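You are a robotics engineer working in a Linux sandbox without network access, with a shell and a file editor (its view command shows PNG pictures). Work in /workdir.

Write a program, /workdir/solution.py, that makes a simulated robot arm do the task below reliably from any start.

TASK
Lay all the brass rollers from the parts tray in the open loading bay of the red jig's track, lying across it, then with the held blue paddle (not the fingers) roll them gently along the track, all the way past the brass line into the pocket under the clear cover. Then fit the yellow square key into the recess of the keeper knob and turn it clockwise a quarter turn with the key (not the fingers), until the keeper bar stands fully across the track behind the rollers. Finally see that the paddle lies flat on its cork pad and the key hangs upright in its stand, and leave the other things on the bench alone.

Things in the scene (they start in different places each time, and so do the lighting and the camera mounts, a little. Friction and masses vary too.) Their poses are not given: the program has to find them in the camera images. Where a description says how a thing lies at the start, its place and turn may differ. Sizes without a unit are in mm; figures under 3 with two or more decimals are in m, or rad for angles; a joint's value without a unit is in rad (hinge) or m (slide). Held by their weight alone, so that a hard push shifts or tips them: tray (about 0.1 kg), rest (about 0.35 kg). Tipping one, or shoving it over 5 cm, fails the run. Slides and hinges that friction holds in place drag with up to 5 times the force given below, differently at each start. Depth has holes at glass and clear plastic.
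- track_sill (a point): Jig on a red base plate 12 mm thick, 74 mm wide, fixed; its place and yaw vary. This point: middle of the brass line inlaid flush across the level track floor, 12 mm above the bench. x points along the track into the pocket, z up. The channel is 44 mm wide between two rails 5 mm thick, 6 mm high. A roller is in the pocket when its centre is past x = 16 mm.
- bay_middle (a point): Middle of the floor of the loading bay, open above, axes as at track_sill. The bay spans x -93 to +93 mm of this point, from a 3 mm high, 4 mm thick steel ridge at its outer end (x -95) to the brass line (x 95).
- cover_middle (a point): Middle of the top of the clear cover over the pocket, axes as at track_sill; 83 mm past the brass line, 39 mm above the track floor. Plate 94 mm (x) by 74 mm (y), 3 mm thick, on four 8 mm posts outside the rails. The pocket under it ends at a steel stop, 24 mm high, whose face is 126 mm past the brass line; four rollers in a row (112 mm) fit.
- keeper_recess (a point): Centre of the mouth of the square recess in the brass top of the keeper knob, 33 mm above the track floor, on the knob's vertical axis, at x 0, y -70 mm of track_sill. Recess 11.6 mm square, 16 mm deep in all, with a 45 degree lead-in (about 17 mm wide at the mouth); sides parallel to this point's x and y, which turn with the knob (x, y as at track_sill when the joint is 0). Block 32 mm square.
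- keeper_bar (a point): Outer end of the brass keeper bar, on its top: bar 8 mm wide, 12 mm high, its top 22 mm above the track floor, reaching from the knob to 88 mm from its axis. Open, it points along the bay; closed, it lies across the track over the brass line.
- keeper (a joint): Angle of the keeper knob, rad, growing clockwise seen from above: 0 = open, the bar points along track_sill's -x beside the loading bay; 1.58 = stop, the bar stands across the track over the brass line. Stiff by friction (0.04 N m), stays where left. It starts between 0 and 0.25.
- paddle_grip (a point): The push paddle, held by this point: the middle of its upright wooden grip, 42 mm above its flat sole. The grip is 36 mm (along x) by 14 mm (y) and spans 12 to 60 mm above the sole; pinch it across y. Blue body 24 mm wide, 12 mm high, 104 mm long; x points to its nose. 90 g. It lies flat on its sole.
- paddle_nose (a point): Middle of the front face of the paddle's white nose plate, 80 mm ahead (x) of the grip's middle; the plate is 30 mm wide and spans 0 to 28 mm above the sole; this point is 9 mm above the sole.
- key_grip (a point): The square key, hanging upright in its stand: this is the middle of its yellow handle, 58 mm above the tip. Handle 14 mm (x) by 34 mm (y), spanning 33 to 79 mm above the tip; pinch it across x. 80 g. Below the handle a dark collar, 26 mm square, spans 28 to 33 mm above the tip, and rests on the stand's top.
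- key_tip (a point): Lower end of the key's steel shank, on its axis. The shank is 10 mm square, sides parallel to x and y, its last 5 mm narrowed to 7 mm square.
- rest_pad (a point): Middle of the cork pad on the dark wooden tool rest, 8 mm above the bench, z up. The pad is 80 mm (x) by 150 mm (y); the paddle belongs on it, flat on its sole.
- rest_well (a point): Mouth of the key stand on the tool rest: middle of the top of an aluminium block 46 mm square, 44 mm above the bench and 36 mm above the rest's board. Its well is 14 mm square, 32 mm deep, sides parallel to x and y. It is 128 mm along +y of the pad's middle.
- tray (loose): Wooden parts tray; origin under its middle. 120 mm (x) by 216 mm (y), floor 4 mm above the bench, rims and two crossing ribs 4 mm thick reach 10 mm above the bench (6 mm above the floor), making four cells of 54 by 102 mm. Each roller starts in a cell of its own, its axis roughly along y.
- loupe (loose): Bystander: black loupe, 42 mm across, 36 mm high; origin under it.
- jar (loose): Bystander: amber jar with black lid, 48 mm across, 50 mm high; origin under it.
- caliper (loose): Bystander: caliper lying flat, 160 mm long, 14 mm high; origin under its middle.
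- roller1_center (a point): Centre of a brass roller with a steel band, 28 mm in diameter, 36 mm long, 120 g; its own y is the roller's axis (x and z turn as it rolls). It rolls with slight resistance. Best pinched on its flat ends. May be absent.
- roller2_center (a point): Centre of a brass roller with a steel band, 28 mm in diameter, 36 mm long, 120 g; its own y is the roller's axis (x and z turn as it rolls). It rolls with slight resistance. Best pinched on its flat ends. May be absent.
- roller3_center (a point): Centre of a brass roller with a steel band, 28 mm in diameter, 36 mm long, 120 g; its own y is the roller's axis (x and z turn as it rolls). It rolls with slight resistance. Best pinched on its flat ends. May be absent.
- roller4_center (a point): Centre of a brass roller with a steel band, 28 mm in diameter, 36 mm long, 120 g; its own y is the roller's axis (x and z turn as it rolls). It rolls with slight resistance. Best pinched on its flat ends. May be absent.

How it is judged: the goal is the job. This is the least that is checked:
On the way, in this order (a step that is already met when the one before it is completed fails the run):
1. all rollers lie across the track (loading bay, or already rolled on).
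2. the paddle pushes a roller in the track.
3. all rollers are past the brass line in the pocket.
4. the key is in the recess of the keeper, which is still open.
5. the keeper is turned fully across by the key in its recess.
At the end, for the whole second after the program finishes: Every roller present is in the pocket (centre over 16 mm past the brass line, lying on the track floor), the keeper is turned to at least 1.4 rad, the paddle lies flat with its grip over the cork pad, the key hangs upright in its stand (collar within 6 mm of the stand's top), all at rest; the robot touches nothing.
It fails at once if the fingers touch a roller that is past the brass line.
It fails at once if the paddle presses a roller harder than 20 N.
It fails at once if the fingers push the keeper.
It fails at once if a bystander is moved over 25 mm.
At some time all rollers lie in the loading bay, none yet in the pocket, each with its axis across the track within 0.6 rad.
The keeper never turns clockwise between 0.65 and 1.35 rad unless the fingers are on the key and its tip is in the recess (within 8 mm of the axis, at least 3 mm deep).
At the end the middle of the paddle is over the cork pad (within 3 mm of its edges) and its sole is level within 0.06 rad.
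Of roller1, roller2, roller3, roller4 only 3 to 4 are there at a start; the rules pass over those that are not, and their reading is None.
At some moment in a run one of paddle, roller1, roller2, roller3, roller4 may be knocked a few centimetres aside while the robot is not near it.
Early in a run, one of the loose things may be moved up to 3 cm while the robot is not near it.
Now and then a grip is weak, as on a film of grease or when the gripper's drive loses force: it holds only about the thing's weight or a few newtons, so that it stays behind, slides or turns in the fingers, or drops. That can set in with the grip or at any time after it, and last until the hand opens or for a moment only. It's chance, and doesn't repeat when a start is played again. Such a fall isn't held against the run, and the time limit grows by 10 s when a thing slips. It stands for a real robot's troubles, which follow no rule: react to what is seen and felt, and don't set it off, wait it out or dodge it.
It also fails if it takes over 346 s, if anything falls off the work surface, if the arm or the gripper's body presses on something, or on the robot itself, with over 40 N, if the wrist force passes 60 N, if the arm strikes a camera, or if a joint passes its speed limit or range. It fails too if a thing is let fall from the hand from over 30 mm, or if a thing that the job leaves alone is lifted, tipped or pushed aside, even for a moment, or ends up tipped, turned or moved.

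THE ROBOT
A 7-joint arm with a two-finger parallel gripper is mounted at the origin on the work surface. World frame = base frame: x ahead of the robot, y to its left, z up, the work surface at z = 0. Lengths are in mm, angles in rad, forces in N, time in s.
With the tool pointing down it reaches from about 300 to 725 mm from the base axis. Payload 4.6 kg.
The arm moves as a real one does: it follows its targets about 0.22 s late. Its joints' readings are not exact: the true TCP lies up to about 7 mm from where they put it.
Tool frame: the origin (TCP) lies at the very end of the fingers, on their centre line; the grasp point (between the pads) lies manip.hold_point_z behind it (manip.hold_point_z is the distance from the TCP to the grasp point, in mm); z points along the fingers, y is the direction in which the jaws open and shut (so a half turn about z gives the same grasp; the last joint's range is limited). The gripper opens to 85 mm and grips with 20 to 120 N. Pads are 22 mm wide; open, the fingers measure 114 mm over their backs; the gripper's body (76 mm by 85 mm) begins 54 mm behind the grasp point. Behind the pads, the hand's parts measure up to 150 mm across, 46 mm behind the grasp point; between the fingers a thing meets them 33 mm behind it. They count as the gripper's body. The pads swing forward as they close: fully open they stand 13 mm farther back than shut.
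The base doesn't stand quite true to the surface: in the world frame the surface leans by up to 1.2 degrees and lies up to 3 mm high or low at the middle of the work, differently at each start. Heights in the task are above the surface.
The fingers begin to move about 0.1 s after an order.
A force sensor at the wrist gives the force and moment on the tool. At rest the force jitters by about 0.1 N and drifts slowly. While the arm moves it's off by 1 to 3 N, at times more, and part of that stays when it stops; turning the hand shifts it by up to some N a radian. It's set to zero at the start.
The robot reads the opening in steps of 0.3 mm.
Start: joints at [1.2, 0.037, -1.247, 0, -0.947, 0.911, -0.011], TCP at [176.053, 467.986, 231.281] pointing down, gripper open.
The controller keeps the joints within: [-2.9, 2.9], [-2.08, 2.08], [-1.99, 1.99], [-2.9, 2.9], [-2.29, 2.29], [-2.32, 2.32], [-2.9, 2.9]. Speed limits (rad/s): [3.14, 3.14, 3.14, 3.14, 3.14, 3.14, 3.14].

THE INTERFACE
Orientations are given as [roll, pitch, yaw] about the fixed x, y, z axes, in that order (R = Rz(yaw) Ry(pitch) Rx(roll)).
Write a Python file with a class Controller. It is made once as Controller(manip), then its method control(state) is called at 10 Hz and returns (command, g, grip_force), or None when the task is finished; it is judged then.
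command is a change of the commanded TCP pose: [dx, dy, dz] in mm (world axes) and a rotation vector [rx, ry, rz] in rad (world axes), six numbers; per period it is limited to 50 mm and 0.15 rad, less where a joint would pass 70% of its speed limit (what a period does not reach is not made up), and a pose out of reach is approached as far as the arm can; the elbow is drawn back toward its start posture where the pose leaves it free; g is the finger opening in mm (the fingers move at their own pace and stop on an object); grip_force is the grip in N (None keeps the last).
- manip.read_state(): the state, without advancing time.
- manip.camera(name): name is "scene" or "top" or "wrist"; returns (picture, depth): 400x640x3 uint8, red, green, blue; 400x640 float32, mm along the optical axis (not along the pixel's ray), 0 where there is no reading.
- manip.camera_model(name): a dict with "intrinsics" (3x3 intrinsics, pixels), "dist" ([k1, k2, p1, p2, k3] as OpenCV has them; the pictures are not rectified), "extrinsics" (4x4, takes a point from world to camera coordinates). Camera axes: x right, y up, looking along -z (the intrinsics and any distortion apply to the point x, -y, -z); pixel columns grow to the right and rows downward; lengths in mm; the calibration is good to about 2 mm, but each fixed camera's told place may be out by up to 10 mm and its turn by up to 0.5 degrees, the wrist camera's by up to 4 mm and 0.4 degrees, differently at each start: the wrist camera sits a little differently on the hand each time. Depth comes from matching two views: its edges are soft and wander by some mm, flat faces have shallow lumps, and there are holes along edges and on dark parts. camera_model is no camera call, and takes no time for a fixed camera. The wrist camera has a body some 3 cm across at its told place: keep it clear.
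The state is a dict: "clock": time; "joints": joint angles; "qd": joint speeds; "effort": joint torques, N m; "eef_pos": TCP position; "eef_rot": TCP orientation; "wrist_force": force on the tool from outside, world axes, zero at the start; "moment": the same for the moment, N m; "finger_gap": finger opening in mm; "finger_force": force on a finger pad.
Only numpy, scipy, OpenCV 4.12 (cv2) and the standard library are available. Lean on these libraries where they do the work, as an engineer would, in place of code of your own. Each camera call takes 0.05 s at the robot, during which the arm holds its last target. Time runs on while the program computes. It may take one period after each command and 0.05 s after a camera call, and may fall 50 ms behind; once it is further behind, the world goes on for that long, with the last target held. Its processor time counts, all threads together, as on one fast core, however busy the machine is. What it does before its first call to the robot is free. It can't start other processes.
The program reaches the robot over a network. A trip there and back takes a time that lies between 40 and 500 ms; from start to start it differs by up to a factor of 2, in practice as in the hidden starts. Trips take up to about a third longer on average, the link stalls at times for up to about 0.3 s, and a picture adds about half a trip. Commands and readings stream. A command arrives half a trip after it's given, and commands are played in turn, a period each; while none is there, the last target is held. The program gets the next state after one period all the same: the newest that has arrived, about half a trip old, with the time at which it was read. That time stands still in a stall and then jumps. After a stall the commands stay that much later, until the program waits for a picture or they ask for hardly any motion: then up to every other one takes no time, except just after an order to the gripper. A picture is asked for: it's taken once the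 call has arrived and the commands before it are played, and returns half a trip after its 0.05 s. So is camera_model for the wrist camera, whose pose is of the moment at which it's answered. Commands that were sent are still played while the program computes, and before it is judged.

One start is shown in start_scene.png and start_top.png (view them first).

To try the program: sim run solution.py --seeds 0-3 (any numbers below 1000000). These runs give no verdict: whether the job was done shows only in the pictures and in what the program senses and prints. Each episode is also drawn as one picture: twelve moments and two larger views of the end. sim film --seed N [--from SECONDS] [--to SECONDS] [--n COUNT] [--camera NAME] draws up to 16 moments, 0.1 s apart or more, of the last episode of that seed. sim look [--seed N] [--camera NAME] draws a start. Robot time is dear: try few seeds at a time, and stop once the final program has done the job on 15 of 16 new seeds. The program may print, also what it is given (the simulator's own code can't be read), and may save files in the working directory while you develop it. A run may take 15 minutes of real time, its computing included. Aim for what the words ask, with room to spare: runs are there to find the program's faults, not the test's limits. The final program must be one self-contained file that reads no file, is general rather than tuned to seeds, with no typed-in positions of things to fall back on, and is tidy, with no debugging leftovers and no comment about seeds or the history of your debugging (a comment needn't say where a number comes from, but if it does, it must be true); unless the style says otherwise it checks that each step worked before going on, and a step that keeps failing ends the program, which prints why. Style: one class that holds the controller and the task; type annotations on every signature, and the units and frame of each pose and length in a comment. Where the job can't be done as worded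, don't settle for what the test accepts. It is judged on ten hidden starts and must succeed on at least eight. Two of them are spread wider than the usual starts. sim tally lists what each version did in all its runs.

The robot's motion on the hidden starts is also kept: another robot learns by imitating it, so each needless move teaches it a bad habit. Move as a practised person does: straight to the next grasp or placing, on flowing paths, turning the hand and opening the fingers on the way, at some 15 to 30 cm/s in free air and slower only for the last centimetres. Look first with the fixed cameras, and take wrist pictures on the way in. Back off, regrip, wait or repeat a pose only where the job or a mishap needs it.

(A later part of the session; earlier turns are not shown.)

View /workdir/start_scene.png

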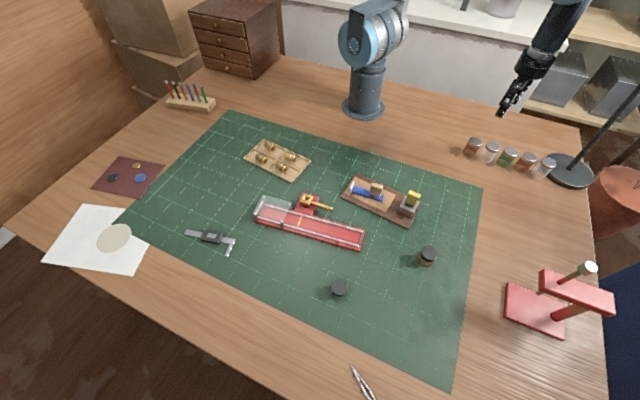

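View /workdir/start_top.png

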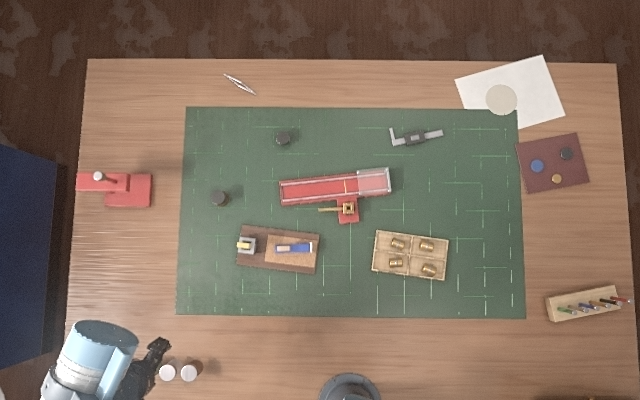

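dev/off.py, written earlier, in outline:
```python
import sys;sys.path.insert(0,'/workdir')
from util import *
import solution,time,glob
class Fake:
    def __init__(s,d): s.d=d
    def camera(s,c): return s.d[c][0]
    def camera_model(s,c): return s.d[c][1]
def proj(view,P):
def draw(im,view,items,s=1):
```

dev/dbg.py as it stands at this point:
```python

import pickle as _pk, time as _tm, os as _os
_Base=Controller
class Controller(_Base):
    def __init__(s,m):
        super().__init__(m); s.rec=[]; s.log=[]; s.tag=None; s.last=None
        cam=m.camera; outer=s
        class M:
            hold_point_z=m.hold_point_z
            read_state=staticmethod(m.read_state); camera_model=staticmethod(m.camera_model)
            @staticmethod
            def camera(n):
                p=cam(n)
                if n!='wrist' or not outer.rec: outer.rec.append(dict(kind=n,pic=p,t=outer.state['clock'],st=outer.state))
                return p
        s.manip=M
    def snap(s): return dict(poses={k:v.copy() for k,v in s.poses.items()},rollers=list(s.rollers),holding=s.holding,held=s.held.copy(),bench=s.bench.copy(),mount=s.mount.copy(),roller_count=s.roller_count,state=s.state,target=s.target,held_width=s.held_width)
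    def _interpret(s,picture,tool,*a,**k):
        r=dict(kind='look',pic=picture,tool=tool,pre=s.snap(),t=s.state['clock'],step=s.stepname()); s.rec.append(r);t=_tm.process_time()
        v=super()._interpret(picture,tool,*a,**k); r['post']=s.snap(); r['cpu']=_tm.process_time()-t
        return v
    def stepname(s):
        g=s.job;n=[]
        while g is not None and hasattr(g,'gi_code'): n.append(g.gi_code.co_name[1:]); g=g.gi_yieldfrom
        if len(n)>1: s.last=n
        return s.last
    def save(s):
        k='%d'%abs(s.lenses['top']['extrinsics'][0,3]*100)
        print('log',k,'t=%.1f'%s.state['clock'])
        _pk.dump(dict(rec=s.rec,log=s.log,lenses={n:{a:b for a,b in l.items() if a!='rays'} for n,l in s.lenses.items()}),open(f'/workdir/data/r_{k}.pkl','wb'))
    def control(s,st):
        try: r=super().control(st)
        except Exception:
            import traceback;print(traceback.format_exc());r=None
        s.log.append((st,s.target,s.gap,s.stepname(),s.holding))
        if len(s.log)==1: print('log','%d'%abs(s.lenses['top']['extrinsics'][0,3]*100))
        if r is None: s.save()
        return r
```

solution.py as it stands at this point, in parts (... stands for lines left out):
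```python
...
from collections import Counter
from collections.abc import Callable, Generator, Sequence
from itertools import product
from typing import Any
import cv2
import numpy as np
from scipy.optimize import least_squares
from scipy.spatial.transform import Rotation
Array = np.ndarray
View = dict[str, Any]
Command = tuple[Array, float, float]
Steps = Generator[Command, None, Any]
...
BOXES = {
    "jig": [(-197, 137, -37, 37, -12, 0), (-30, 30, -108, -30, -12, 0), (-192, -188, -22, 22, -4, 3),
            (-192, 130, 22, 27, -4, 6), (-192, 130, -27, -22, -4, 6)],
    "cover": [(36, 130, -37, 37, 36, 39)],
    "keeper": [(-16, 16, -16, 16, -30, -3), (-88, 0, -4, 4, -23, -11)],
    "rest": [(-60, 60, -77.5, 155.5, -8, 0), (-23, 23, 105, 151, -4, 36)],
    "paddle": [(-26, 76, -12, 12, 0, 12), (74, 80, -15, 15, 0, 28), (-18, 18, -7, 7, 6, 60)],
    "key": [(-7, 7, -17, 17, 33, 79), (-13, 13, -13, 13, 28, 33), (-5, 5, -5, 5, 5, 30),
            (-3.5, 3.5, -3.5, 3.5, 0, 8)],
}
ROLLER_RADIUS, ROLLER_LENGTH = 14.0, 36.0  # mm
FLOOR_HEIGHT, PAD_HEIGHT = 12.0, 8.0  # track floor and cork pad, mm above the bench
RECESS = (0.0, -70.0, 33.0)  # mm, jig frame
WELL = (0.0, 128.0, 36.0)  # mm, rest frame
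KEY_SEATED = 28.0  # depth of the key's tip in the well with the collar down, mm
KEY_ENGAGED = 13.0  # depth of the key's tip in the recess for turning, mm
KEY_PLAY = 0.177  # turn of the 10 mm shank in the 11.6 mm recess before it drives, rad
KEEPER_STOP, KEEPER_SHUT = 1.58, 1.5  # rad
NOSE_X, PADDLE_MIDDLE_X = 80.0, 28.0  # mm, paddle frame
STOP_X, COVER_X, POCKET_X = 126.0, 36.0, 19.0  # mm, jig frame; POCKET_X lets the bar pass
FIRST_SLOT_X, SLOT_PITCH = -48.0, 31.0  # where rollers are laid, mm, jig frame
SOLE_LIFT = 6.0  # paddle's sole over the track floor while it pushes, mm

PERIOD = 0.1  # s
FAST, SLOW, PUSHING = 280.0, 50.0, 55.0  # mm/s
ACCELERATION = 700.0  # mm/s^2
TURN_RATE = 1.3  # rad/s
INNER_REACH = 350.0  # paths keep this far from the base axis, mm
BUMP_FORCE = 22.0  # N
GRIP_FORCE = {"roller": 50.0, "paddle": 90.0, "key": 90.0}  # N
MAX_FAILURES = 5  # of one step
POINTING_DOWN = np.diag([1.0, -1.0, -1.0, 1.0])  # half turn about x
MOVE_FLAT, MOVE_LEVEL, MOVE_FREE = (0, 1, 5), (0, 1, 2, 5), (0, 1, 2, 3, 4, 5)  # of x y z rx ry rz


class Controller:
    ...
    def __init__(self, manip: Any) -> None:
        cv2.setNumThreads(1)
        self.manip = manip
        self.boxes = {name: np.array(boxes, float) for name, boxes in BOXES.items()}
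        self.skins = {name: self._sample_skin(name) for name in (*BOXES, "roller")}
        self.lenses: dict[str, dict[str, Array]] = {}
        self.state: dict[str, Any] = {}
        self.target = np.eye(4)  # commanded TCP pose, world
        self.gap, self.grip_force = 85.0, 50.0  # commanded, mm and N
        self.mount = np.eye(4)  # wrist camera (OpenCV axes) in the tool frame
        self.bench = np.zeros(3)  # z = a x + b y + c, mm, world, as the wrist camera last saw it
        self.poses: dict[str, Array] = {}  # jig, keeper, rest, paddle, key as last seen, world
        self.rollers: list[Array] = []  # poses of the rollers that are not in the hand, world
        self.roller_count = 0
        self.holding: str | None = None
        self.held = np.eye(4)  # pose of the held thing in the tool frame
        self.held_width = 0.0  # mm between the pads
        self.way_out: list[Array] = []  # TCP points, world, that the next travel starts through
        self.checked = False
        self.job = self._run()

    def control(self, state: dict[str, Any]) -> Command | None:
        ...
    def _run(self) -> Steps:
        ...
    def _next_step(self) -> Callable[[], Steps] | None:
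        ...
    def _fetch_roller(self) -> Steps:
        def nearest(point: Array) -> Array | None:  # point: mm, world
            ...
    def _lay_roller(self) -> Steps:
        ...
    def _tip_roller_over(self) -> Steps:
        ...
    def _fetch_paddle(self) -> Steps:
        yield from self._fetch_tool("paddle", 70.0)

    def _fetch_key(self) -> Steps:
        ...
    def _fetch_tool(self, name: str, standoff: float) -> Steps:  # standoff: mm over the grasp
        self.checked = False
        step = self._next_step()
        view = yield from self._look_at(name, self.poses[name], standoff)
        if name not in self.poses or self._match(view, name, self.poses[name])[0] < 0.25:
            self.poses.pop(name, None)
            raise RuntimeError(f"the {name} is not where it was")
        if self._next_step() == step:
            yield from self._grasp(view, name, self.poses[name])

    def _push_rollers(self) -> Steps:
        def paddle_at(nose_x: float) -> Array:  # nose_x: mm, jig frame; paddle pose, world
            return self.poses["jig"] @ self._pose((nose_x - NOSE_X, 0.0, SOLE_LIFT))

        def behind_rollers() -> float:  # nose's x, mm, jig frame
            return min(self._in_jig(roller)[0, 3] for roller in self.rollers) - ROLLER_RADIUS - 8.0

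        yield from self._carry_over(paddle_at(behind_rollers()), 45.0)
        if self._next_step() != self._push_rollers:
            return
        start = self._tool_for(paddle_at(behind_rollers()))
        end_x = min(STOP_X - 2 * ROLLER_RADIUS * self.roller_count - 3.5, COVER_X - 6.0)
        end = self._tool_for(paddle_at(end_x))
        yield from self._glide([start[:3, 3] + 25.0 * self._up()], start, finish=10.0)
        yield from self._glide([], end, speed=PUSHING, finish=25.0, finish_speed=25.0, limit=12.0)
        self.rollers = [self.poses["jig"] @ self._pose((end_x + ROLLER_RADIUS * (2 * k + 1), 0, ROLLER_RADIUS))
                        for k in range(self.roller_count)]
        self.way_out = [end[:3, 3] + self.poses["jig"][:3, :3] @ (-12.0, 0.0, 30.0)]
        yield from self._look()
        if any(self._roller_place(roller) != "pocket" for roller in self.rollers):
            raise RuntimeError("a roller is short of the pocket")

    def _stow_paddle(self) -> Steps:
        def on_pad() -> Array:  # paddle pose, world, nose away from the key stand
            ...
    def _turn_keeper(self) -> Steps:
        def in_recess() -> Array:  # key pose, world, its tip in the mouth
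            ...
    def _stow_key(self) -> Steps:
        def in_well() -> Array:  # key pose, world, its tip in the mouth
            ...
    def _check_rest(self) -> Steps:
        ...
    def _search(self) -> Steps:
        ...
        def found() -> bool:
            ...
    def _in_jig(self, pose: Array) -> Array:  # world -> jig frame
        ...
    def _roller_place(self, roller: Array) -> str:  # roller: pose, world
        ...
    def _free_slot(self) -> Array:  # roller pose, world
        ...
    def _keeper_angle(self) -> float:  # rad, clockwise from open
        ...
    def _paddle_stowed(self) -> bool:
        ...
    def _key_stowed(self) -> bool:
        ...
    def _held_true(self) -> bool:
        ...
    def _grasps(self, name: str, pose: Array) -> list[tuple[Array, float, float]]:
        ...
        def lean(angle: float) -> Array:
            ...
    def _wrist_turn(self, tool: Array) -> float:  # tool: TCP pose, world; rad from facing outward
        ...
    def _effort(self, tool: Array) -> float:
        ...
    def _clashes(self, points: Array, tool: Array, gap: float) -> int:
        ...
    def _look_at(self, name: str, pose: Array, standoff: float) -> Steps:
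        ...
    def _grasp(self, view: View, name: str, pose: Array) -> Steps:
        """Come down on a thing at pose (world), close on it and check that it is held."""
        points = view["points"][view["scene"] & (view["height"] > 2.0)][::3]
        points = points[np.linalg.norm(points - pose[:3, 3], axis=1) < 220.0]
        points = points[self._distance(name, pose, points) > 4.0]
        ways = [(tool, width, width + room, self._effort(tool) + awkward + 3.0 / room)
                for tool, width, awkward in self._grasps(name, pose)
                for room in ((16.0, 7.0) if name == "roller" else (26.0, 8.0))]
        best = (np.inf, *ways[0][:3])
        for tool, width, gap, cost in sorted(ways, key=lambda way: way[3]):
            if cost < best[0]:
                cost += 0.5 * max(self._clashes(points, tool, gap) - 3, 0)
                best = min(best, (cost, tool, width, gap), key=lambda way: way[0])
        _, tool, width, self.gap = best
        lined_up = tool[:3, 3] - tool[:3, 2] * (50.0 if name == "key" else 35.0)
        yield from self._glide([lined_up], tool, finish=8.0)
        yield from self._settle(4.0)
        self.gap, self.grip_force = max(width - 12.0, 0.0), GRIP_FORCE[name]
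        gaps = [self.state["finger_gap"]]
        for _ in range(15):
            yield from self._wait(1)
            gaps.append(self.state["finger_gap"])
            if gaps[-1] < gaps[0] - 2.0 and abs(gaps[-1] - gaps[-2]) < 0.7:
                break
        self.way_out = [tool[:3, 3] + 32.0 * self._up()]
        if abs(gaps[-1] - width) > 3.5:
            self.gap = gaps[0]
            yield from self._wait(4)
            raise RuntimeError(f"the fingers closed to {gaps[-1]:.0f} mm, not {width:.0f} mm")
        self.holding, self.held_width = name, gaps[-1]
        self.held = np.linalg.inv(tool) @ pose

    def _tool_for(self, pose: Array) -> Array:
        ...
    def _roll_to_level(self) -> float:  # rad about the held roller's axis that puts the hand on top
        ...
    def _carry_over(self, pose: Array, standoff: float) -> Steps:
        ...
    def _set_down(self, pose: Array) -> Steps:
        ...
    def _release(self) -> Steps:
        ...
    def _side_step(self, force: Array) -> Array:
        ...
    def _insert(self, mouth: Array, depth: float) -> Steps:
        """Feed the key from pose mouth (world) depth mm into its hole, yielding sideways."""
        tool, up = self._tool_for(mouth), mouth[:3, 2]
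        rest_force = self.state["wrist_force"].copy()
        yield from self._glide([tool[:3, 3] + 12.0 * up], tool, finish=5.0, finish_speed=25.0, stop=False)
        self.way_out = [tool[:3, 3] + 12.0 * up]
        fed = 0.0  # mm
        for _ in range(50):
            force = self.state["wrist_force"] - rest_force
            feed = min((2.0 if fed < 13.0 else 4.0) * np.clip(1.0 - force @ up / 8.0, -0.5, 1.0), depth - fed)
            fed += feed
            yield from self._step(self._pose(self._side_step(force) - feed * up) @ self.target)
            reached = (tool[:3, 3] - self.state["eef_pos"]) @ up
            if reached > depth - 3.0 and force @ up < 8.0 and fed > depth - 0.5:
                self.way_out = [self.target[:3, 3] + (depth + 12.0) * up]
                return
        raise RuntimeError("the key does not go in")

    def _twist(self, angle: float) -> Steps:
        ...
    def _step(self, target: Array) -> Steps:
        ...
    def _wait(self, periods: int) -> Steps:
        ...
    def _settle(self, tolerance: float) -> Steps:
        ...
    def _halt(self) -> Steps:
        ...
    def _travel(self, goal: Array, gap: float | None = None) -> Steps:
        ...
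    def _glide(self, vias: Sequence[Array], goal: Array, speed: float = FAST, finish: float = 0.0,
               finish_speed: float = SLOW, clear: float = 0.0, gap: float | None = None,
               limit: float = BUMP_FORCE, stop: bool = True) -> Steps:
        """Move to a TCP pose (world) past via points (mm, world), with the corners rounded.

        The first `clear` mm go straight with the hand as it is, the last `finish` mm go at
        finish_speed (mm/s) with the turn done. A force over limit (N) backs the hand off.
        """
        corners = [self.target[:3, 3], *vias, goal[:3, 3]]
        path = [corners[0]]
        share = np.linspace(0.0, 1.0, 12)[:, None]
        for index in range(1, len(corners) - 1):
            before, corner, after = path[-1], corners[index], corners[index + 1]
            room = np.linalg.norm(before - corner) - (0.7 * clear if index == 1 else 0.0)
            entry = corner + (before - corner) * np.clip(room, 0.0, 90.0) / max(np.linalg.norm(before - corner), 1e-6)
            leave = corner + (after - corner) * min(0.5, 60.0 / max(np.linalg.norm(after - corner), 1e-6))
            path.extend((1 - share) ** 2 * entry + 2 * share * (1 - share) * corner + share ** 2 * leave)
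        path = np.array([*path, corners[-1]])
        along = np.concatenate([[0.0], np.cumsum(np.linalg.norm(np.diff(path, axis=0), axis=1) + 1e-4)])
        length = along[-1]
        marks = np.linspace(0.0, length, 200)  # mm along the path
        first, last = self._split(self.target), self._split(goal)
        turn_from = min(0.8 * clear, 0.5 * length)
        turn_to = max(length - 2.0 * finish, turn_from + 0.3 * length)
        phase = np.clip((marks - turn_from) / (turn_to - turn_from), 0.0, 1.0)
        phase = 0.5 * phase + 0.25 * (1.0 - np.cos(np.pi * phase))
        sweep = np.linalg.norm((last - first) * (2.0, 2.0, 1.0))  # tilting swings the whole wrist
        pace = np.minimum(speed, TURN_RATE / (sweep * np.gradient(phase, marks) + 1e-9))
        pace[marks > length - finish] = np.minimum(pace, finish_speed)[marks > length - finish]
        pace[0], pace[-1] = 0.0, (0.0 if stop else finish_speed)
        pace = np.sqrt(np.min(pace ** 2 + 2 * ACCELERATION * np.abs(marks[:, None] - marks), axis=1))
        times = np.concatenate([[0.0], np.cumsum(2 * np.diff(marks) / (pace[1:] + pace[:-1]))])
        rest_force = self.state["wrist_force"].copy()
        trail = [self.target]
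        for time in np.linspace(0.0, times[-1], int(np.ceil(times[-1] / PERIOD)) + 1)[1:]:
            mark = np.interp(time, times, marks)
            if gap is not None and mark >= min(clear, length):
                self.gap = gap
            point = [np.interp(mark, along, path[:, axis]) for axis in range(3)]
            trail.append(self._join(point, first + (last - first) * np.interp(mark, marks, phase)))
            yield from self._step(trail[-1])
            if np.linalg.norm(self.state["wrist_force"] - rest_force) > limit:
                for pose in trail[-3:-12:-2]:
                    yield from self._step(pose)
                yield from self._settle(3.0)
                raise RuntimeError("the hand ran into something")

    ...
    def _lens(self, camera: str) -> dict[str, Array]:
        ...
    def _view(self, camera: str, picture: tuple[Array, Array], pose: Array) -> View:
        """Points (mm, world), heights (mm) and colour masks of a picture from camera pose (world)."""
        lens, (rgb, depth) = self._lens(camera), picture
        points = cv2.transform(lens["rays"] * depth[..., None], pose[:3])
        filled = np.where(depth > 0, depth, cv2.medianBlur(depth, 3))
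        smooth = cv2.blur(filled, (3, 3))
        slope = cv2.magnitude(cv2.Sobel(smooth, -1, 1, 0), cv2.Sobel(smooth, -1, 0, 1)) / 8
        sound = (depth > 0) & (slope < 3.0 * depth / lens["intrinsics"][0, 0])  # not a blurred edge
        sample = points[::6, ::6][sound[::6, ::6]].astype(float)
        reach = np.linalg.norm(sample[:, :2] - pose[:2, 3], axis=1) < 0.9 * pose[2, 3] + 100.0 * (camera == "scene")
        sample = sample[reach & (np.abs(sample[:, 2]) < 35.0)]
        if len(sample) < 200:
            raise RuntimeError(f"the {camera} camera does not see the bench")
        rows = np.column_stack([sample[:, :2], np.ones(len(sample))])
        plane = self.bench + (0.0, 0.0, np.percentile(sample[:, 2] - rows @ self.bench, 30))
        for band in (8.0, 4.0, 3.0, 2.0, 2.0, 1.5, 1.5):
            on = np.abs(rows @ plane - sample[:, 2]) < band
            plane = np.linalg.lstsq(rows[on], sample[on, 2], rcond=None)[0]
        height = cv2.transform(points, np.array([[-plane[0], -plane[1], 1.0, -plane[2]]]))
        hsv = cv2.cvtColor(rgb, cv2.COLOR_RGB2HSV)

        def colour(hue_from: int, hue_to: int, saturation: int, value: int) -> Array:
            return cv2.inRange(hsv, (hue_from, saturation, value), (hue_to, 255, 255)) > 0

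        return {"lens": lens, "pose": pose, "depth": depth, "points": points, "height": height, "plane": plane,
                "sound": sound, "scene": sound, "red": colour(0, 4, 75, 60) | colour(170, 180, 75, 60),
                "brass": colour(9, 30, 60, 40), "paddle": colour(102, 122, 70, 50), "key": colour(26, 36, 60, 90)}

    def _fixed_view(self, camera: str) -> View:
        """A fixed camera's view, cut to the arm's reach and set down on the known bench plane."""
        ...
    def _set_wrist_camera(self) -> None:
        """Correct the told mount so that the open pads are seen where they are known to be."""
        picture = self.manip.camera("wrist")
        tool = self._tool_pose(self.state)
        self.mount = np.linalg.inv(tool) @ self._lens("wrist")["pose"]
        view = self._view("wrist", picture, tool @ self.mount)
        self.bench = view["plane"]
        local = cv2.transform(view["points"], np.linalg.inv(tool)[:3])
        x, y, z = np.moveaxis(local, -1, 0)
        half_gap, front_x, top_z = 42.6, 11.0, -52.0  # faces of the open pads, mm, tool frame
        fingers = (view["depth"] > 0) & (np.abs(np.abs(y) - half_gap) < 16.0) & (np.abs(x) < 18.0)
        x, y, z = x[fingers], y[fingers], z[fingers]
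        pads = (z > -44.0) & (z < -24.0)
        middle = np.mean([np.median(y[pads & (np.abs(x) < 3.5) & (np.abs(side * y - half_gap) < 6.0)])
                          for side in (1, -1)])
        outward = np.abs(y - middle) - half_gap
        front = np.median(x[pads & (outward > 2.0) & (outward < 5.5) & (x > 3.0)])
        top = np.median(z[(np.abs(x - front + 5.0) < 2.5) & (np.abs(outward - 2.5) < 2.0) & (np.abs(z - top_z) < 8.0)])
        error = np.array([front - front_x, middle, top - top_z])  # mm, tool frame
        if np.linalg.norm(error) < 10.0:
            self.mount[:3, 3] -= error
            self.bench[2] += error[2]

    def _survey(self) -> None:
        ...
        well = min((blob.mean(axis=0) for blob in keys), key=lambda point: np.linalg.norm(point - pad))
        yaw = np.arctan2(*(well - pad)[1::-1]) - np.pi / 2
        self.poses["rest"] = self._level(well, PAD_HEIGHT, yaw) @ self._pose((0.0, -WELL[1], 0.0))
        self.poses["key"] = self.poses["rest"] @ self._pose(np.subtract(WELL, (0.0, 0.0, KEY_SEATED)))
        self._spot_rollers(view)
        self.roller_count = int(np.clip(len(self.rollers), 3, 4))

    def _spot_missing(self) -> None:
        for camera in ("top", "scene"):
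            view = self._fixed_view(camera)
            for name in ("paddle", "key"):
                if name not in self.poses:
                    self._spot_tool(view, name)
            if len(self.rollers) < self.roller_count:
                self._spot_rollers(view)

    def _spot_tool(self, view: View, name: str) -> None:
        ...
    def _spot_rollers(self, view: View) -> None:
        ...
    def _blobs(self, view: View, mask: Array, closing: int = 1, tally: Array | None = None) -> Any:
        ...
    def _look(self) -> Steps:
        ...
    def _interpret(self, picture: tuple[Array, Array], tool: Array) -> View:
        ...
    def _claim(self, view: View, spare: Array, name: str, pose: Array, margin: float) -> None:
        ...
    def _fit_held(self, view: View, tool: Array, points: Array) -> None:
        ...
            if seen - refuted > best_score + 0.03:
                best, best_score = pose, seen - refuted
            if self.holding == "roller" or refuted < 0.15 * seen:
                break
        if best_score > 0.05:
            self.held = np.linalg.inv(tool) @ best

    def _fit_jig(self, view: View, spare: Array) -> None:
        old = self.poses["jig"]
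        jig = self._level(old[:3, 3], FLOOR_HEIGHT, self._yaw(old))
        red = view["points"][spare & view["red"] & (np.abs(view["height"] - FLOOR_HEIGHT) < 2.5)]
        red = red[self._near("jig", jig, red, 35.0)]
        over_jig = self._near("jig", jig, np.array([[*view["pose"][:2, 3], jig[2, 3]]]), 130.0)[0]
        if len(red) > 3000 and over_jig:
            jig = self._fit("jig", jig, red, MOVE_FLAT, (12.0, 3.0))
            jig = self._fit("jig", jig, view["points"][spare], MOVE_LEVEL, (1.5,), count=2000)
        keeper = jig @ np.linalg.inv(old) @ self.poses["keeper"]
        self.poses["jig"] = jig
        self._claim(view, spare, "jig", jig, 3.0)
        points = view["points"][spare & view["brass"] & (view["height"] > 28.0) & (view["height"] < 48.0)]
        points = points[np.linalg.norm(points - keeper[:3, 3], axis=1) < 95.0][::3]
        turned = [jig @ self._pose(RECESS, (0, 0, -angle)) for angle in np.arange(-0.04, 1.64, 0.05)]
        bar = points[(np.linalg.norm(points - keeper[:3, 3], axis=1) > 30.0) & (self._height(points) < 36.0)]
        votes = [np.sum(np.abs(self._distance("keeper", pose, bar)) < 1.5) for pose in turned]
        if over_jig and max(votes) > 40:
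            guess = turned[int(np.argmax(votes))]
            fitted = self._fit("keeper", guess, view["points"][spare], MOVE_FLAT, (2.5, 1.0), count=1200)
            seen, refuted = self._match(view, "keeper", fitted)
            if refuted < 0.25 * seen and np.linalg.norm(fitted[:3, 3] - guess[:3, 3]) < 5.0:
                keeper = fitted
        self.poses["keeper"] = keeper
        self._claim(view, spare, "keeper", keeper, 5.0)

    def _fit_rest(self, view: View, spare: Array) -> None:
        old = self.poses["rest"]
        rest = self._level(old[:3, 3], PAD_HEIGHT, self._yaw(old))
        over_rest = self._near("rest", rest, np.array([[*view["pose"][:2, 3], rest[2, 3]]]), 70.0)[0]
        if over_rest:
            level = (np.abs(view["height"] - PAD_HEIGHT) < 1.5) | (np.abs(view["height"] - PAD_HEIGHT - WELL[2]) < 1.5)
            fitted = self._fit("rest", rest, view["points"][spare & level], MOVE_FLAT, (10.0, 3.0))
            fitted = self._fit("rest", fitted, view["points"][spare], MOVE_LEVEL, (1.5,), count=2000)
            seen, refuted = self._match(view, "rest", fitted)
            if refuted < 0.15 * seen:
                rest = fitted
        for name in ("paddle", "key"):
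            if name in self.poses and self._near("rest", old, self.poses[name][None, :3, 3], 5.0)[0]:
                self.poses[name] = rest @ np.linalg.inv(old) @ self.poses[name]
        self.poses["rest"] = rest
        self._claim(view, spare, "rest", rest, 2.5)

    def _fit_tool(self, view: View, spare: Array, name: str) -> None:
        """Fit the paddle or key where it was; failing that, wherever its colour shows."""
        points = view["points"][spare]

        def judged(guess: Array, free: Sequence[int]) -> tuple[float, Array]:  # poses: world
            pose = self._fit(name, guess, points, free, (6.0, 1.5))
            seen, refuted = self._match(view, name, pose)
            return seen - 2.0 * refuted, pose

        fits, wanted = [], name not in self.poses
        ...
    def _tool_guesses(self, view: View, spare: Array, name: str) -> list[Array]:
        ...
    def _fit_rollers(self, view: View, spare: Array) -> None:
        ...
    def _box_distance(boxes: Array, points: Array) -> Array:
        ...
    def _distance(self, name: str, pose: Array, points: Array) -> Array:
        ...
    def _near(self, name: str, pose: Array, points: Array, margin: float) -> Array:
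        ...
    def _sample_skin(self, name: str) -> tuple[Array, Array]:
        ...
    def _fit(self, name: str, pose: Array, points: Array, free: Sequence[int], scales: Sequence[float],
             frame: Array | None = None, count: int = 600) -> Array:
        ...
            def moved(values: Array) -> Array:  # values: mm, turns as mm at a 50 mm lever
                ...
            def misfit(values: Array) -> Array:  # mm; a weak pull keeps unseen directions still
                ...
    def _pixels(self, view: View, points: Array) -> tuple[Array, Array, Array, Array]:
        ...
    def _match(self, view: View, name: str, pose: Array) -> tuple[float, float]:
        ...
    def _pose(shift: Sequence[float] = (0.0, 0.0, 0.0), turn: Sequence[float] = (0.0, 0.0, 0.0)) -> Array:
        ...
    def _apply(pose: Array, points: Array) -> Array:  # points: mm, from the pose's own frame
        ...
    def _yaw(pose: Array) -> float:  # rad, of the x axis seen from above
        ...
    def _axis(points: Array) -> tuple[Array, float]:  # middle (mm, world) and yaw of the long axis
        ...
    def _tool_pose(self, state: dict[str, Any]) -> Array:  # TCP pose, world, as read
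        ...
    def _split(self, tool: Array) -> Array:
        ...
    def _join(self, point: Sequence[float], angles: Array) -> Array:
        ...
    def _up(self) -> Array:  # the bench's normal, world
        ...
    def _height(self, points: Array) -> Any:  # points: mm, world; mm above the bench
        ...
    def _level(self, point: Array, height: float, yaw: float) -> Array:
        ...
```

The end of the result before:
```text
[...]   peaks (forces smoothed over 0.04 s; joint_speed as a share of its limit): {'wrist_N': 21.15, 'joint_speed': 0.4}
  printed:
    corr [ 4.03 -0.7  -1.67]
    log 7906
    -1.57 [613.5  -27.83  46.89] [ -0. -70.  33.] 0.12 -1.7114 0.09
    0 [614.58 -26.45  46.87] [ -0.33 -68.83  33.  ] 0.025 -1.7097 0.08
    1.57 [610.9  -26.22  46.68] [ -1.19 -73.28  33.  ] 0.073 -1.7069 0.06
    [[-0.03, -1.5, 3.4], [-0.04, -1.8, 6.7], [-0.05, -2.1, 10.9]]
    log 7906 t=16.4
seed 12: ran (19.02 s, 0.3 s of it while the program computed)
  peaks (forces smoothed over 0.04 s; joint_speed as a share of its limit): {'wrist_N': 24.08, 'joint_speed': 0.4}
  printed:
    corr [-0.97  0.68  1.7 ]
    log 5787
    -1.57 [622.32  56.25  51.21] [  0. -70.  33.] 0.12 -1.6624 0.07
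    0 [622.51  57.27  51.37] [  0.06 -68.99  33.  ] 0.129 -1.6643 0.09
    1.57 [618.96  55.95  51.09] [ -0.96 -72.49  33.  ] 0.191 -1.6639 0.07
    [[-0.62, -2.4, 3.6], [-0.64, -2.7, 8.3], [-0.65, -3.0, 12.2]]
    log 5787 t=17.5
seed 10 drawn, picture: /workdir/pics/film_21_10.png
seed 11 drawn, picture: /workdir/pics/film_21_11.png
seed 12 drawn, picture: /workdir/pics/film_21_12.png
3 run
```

```bash
cd /workdir; sed -i 's/42.6, 11.0, -52.0/42.6, 11.0, -51.5/' solution.py; cat > dev/rep.py <<'E'
from off import *
def load(k):
    D=pickle.load(open(f'/workdir/data/r_{k}.pkl','rb'))
    class F:
        hold_point_z=18.7
        def camera_model(s,n): return {a:b for a,b in D['lenses'][n].items() if a!='pose'}
    return D,solution.Controller(F())
def replay(c,r,redo=True):
    for k,v in r['pre'].items(): setattr(c,k,v.copy() if hasattr(v,'copy') else v)
    v=c._interpret(r['pic'],r['tool'])
    if not redo:
        for k,x in r['post'].items(): setattr(c,k,x.copy() if hasattr(x,'copy') else x)
    return v
if __name__=='__main__':
    out=[];redo='-o' not in sys.argv;s=2 if '-2' in sys.argv else 1
    for a in sys.argv[1:]:
        if a[0]=='-':continue
        k,*sel=a.split(':');D,c=load(k);L=[r for r in D['rec'] if r['kind']=='look']
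        for i in (eval('['+sel[0]+']') if sel else range(len(L))):
            r=L[i];v=replay(c,r,redo);o=draw(r['pic'][0],v,items(c,r['tool']),s)
            cv2.putText(o,f"{k}:{i} t={r['t']:.1f} {r['step'][1]}",(5,15),0,.5,(255,255,255));out.append(o)
            print(k,i,round(r['t'],1),r['step'][1],'cpu',round(r['cpu'],2),'knob',c.poses['keeper'][:3,3],c._in_jig(c.poses['keeper'])[:2,3],round(c._keeper_angle(),3),[c._roller_place(x)[0] for x in c.rollers],'held' if c.holding else '',(c.held-r['pre']['held'])[:3,3] if c.holding else '',round(c.held[2,0],3) if c.holding=='paddle' else round(c.held[0,2],3) if c.holding=='key' else '')
    cv2.imwrite('/workdir/pics/m.png',tile(out,2 if s==2 or len(out)<5 else 3))
E
python3 dev/rep.py 3723 7906:0,1 -2
```

View /workdir/pics/m.png

```text
3723 0 4.7 settle cpu 0.09 knob [617.73 -56.8   50.69] [  2.35 -68.28] 0.111 ['l', 'l', 'l']   
3723 1 7.5 settle cpu 0.08 knob [616.68 -57.01  50.45] [  2.35 -68.28] 0.111 ['l', 'l', 'l']   
3723 2 9.8 settle cpu 0.06 knob [613.51 -53.87  50.31] [ -1.22 -71.65] 0.205 ['l', 'l', 'l']   
3723 3 11.5 look cpu 0.06 knob [614.36 -53.49  50.38] [ -1.22 -71.65] 0.205 ['l', 'l', 'l']   
7906 0 4.7 settle cpu 0.09 knob [613.5  -27.83  46.89] [ -0. -70.] 0.12 ['l', 'l', 'l', 'l']   
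7906 1 7.3 settle cpu 0.08 knob [614.58 -26.45  46.87] [ -0.33 -68.83] 0.025 ['l', 'l', 'l', 'l']
```

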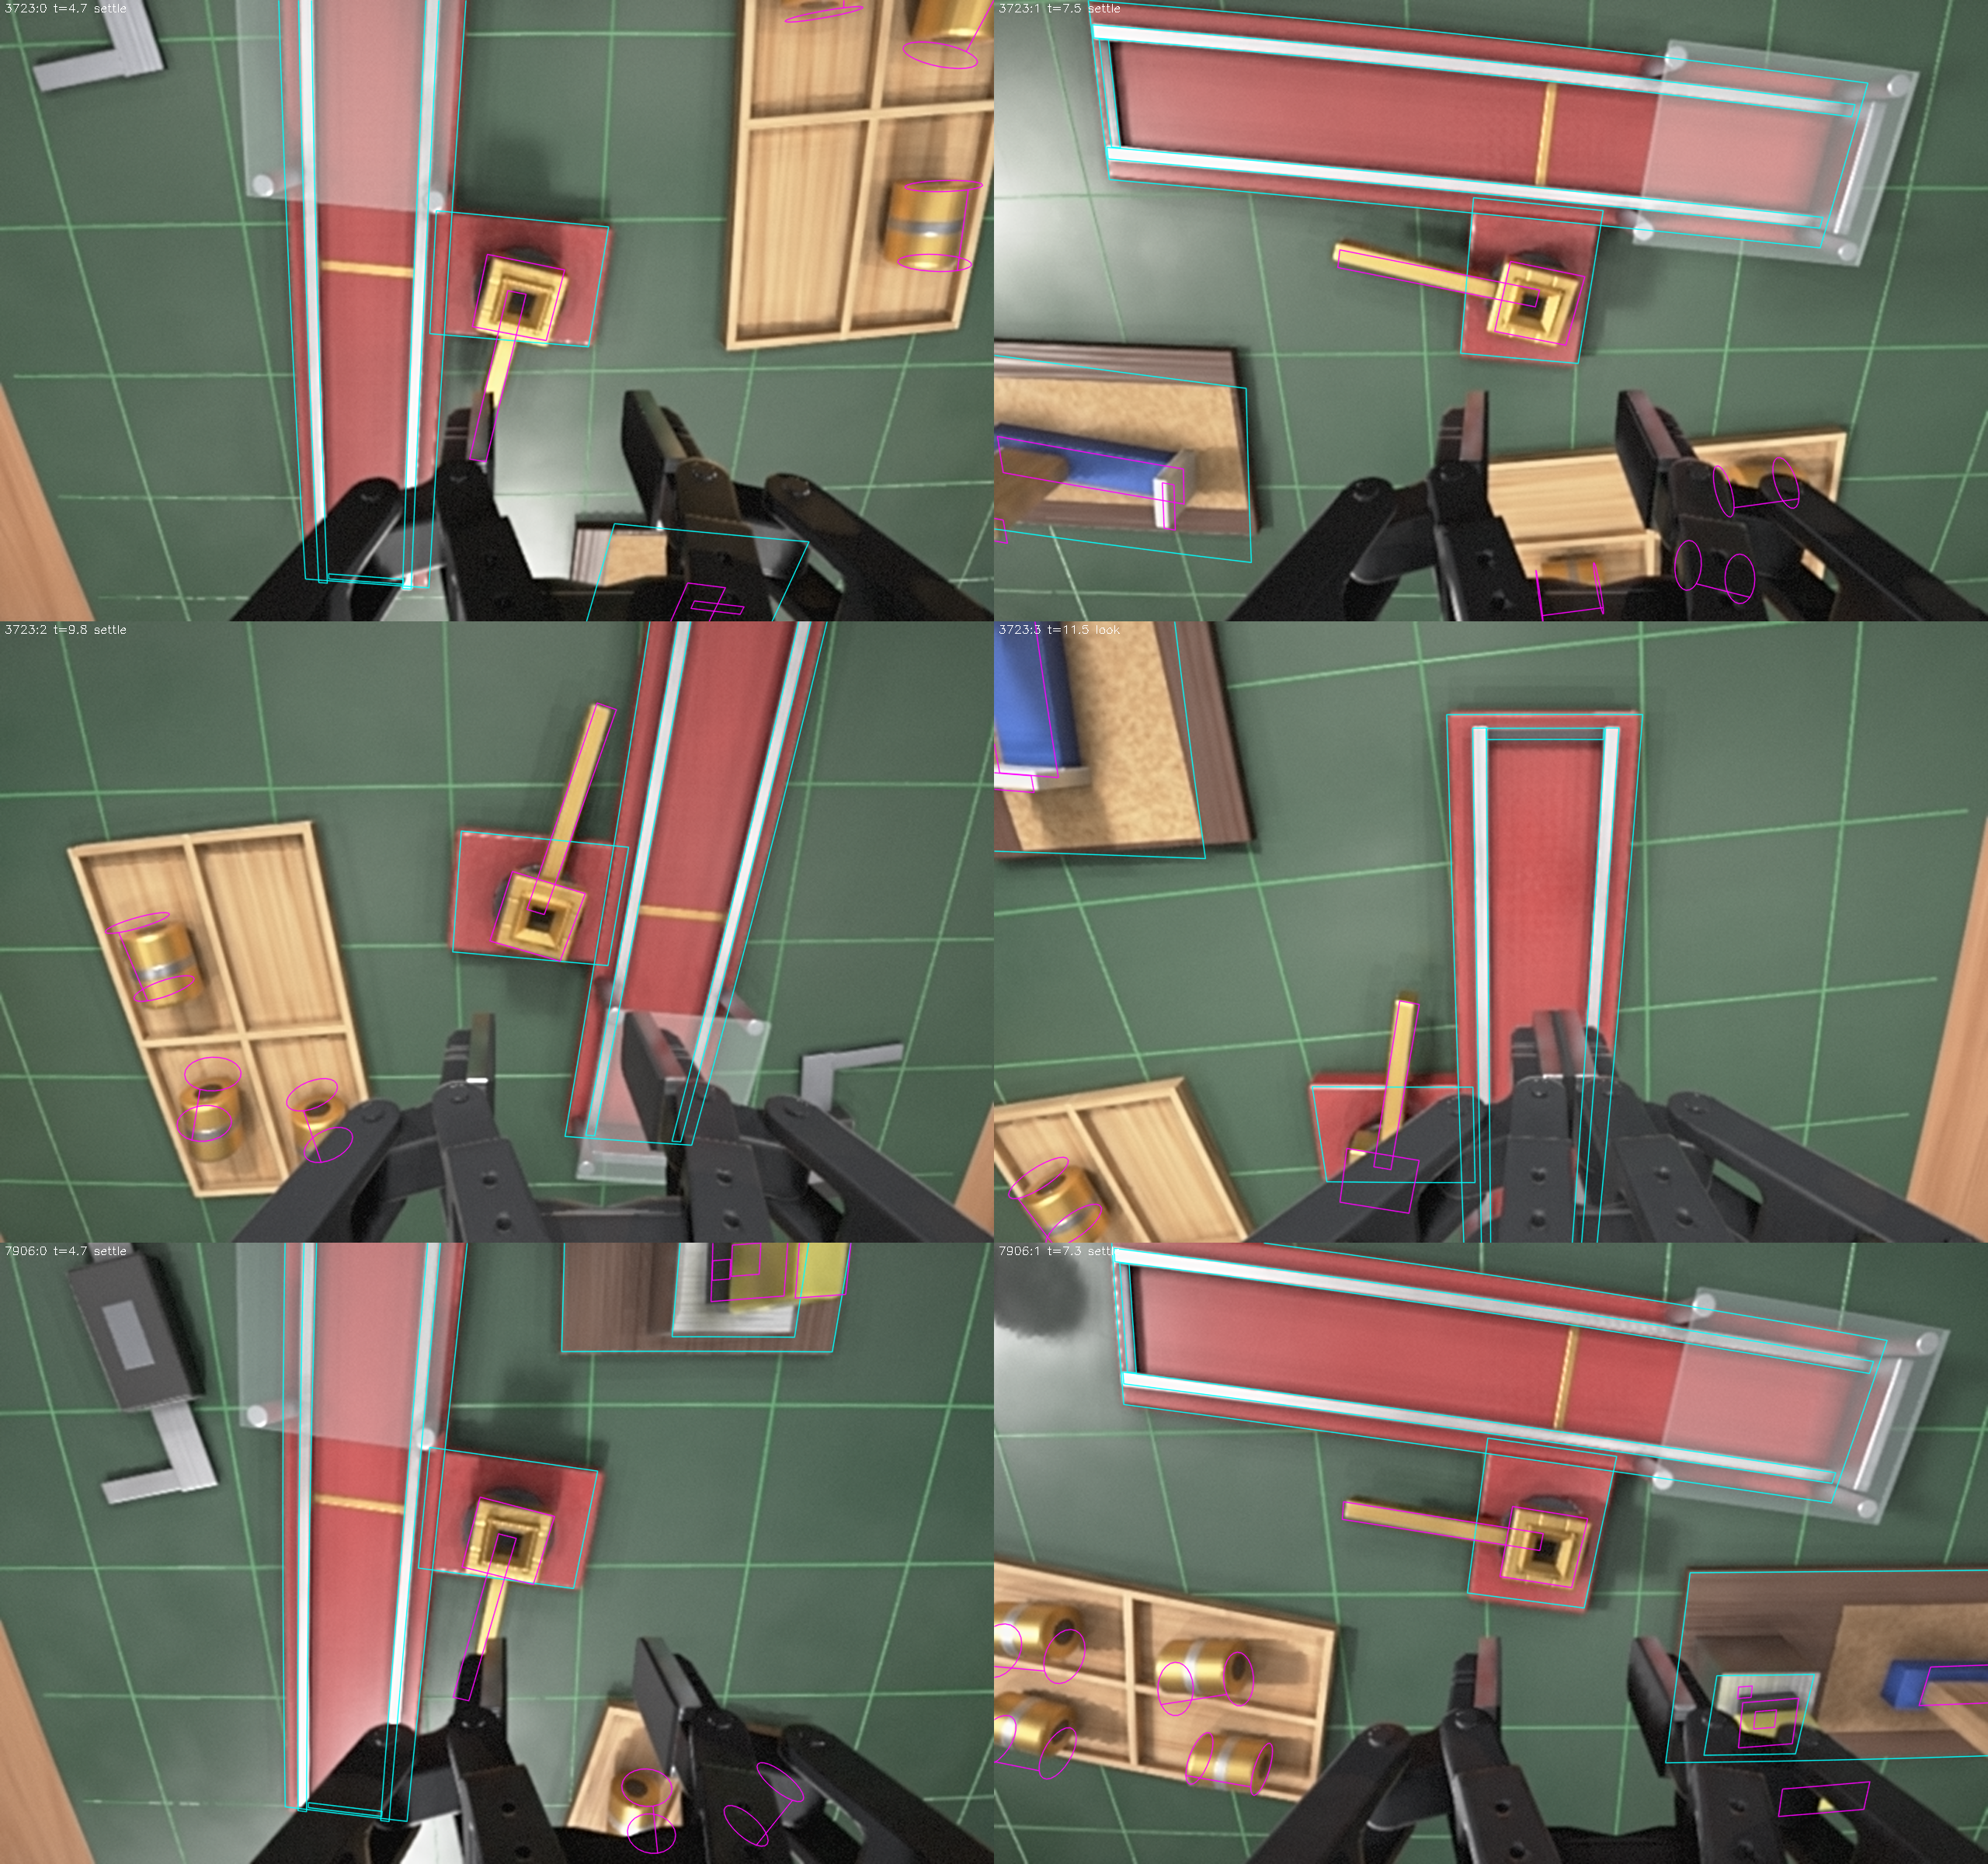

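```bash
cd /workdir; python3 - <<'E'
s=open('solution.py').read()
a=s.index("    def _fit_jig(");b=s.index("    def _fit_rest(")
s=s[:a]+'''    def _fit_jig(self, view: View, spare: Array) -> None:
        old, angle = self.poses["jig"], self._keeper_angle()
        jig = self._level(old[:3, 3], FLOOR_HEIGHT, self._yaw(old))
        red = view["points"][spare & view["red"] & (np.abs(view["height"] - FLOOR_HEIGHT) < 2.5)]
        red = red[self._near("jig", jig, red, 35.0)]
        over_jig = len(red) > 2000 and self._near("jig", jig, np.array([[*view["pose"][:2, 3], jig[2, 3]]]), 130.0)[0]
        if over_jig:
            jig = self._fit("jig", jig, red, MOVE_FLAT, (12.0, 3.0))
            jig = self._fit("jig", jig, view["points"][spare], MOVE_LEVEL, (1.5,), count=2000)
            jig = jig @ self._pose((self._brass_line(view, jig), 0.0, 0.0))
        self.poses["jig"] = jig
        self._claim(view, spare, "jig", jig, 3.0)
        if over_jig:
            # The bar's top is the flat strip, at its height, that runs out from the knob's axis.
            knob = np.linalg.inv(jig @ self._pose(RECESS))
            x, y, z = self._apply(knob, view["points"][spare & (np.abs(view["height"] - FLOOR_HEIGHT - 22.0) < 4.0)]).T
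            on_top = (np.abs(z + 11.0) < 1.8) & (np.hypot(x, y) > 26.0) & (np.hypot(x, y) < 86.0)
            bearing, radius = np.arctan2(y, -x)[on_top], np.hypot(x, y)[on_top]
            angles = np.arange(-0.04, 1.66, 0.02)
            on_bar = np.abs(bearing - angles[:, None]) * radius < 5.0
            for index in np.argsort(-on_bar.sum(axis=1))[:12]:
                if on_bar[index].sum() < 60:
                    break
                found = float(np.mean(bearing[on_bar[index]]))
                seen, refuted = self._match(view, "keeper", jig @ self._pose(RECESS, (0, 0, -found)))
                if refuted < 0.15:
                    angle = found
                    break
        self.poses["keeper"] = jig @ self._pose(RECESS, (0, 0, -angle))
        self._claim(view, spare, "keeper", self.poses["keeper"], 5.0)

    def _brass_line(self, view: View, jig: Array) -> float:
        """Where the brass line shows along the track (mm, frame of pose jig), or 0 if it does not."""
        along = np.arange(-9.0, 9.1, 0.25)
        floor = self._apply(jig, np.array([(x, y, 0.0) for y in np.arange(-15.0, 16.0, 2.0) for x in along]))
        rows, columns, depth, inside = self._pixels(view, floor)
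        if not inside.all():
            return 0.0
        _, green, blue = view["rgb"][rows, columns].astype(float).T
        bare = (np.abs(view["depth"][rows, columns] - depth) < 4.0).reshape(-1, len(along))
        if bare.sum(axis=0).min() < 4:
            return 0.0
        yellowness = ((green - blue).reshape(bare.shape) * bare).sum(axis=0) / bare.sum(axis=0)
        yellowness -= np.median(yellowness)
        line = np.maximum(yellowness - 0.4 * yellowness.max(), 0.0)
        return float(along @ line / line.sum()) if yellowness.max() > 15.0 else 0.0

'''+s[b:]
s=s.replace('return {"lens": lens, "pose": pose, "depth": depth,','return {"lens": lens, "pose": pose, "rgb": rgb, "depth": depth,')
a=s.index("    def _push_rollers(");b=s.index("        self.rollers = [self.poses[\"jig\"] @ self._pose((end_x")
s=s[:a]+'''    def _push_rollers(self) -> Steps:
        def paddle_at(nose_x: float, dip: float) -> Array:  # mm in the jig frame, rad nose down; world
            return self.poses["jig"] @ self._pose((nose_x, 0.0, SOLE_LIFT), (0, dip, 0)) @ self._pose((-NOSE_X, 0, 0))

        def behind_rollers() -> Array:  # paddle pose, world, its tail raised over any bystander
            nose_x = min(self._in_jig(roller)[0, 3] for roller in self.rollers) - ROLLER_RADIUS - 6.0
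            x, _, z = self.behind_bay[self.behind_bay[:, 0] > nose_x - 125.0].T
            dip = min(np.max(np.arctan2(z + 5.0 - SOLE_LIFT, np.maximum(nose_x - 12.0 - x, 1.0)), initial=0.0), 0.6)
            return paddle_at(nose_x - 12.0 * np.sin(dip), dip)

        yield from self._carry_over(behind_rollers(), 45.0)
        if self._next_step() != self._push_rollers:
            return
        start = self._tool_for(behind_rollers())
        end_x = min(STOP_X - 2 * ROLLER_RADIUS * self.roller_count - 3.5, COVER_X - 6.0)
        end = self._tool_for(paddle_at(end_x, 0.0))
        yield from self._glide([start[:3, 3] + 25.0 * self._up()], start, finish=10.0)
        yield from self._glide([], end, speed=PUSHING, finish=25.0, finish_speed=25.0, limit=12.0, pivot=self.held @ self._pose((NOSE_X, 0, 0)))
'''+s[b:]
s=s.replace('''        self.checked = False
        self.job''','''        self.behind_bay = np.zeros((0, 3))  # what stands under the paddle's tail: points, mm, jig frame
        self.checked = False
        self.job''')
s=s.replace('''        yield from self._fetch_tool("paddle", 70.0)
''','''        yield from self._fetch_tool("paddle", 70.0)
''')
s=s.replace('''        gaps = [self.state["finger_gap"]]
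        for _ in range(15):
''','''        gaps = [self.state["finger_gap"]]
        if name == "paddle":
            yield from self._wait(1)
            self._check_behind_bay()  # while the fingers close
        for _ in range(15):
''')
s=s.replace('''    def _spot_missing(self)''','''    def _check_behind_bay(self) -> None:
        """Note what stands in line with the track beyond the bay's outer end."""
        view = self._fixed_view("scene")
        red = view["points"][view["scene"] & view["red"] & (view["height"] < 22.0)]
        jig = self._fit("jig", self.poses["jig"], red, MOVE_FLAT, (10.0, 3.0))  # as this camera has it
        raised = cv2.erode((view["scene"] & (view["height"] > 14.0)).astype(np.uint8), np.ones((2, 2), np.uint8))
        points = self._apply(np.linalg.inv(jig), view["points"][(raised > 0) & (view["height"] < 60.0)])
        self.behind_bay = points[(points[:, 0] < -198.0) & (np.abs(points[:, 1]) < 26.0)]

    def _spot_missing(self)''')
s=s.replace("limit: float = BUMP_FORCE, stop: bool = True) -> Steps:","limit: float = BUMP_FORCE, stop: bool = True, pivot: Array | None = None) -> Steps:")
s=s.replace('''A force over limit (N) backs the hand off.
        """
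        corners = [self.target[:3, 3], *vias, goal[:3, 3]]''','''A force over limit (N) backs the hand off.
        The path is that of the TCP, or of the origin of pivot (a pose in the tool frame).
        """
        lever = np.zeros(3) if pivot is None else pivot[:3, 3]
        corners = [self._apply(self.target, lever), *vias, self._apply(goal, lever)]''')
s=s.replace("np.interp(mark, marks, phase)))\n","np.interp(mark, marks, phase)) @ self._pose(-lever))\n")
s=s.replace("FIRST_SLOT_X, SLOT_PITCH = -48.0, 31.0","FIRST_SLOT_X, SLOT_PITCH = -40.0, 31.0")
s=s.replace('''GRIP_FORCE = {"roller": 50.0, "paddle": 90.0, "key": 90.0}''','''GRIP_FORCE = {"roller": 40.0, "paddle": 70.0, "key": 45.0}''')
s=s.replace("feed = min((2.0 if fed < 13.0 else 4.0)","feed = min((1.2 if fed < 12.0 else 3.5)")
open('solution.py','w').write(s)
E
python3 dev/rep.py 3723 7906 5787
cat > dev/h.py <<'E'
from rep import *
D,c=load(3723);r=[r for r in D['rec'] if r['kind']=='look'][2]
m=c._match
def mm(v,n,p):
    x=m(v,n,p)
    if n=='roller':print(p[:3,3],p[:3,1],np.round(x,2))
    return x
c._match=mm;b=c._blobs
def bb(*a,**k):
    x=b(*a,**k)
    if 'tally' in k: print([len(q) for q in x[0]],x[1])
    return x
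c._blobs=bb
replay(c,r)
E
python3 dev/h.py
```

```text
3723 0 4.7 settle cpu 0.09 knob [616.23 -54.34  50.69] [  0. -70.] 0.192 ['l', 'l', 'l']   
3723 1 7.5 settle cpu 0.08 knob [615.25 -53.95  50.47] [ -0. -70.] 0.2 ['l', 'l', 'l']   
3723 2 9.8 settle cpu 0.06 knob [615.08 -54.8   50.29] [  0. -70.] 0.162 ['l', 'l', 'l']   
3723 3 11.5 look cpu 0.06 knob [615.89 -54.87  50.36] [ -0. -70.] 0.167 ['l', 'l', 'l']   
7906 0 4.7 settle cpu 0.09 knob [613.67 -26.65  46.88] [ -0. -70.] 0.048 ['l', 'l', 'l', 'l']   
7906 1 7.3 settle cpu 0.08 knob [613.28 -27.33  46.86] [ -0. -70.] 0.08 ['l', 'l', 'l', 'l']   
7906 2 9.8 settle cpu 0.06 knob [614.02 -27.65  46.77] [ -0. -70.] 0.025 ['l', 'l', 'l', 'l']   
7906 3 11.6 look cpu 0.06 knob [613.27 -27.25  46.42] [ -0. -70.] 0.06 ['l', 'l', 'l', 'l']   
5787 0 5.0 settle cpu 0.07 knob [622.27  55.74  51.22] [  0. -70.] 0.161 ['l', 'l', 'l', 'l']   
5787 1 7.8 settle cpu 0.09 knob [621.36  55.81  51.35] [  0. -70.] 0.173 ['l', 'l', 'l', 'l']   
5787 2 10.4 settle cpu 0.07 knob [621.39  55.25  51.16] [  0. -70.] 0.133 ['l', 'l', 'l', 'l']   
5787 3 12.3 look cpu 0.06 knob [621.15  55.3   51.26] [  0. -70.] 0.147 ['l', 'l', 'l', 'l']   
[92, 30, 16, 15, 14, 9, 8, 8, 8, 8, 8, 8, 8, 8, 8, 8] [np.float64(1.0), np.float64(1.0), np.float64(1.0), np.float64(1.0), np.float64(0.0), np.float64(1.0), np.float64(0.625), np.float64(1.0), np.float64(1.0), np.float64(1.0), np.float64(0.625), np.float64(1.0), np.float64(1.0), np.float64(1.0), np.float64(1.0), np.float64(1.0)]
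[ 432.86 -171.17   15.46] [0.33 0.94 0.01] [0.2  0.22]
[ 494.11 -186.46   13.43] [-0.13  0.99  0.02] [0.24 0.04]
[422.93 -82.44  20.17] [-0.15  0.99  0.02] [0.11 0.19]
```

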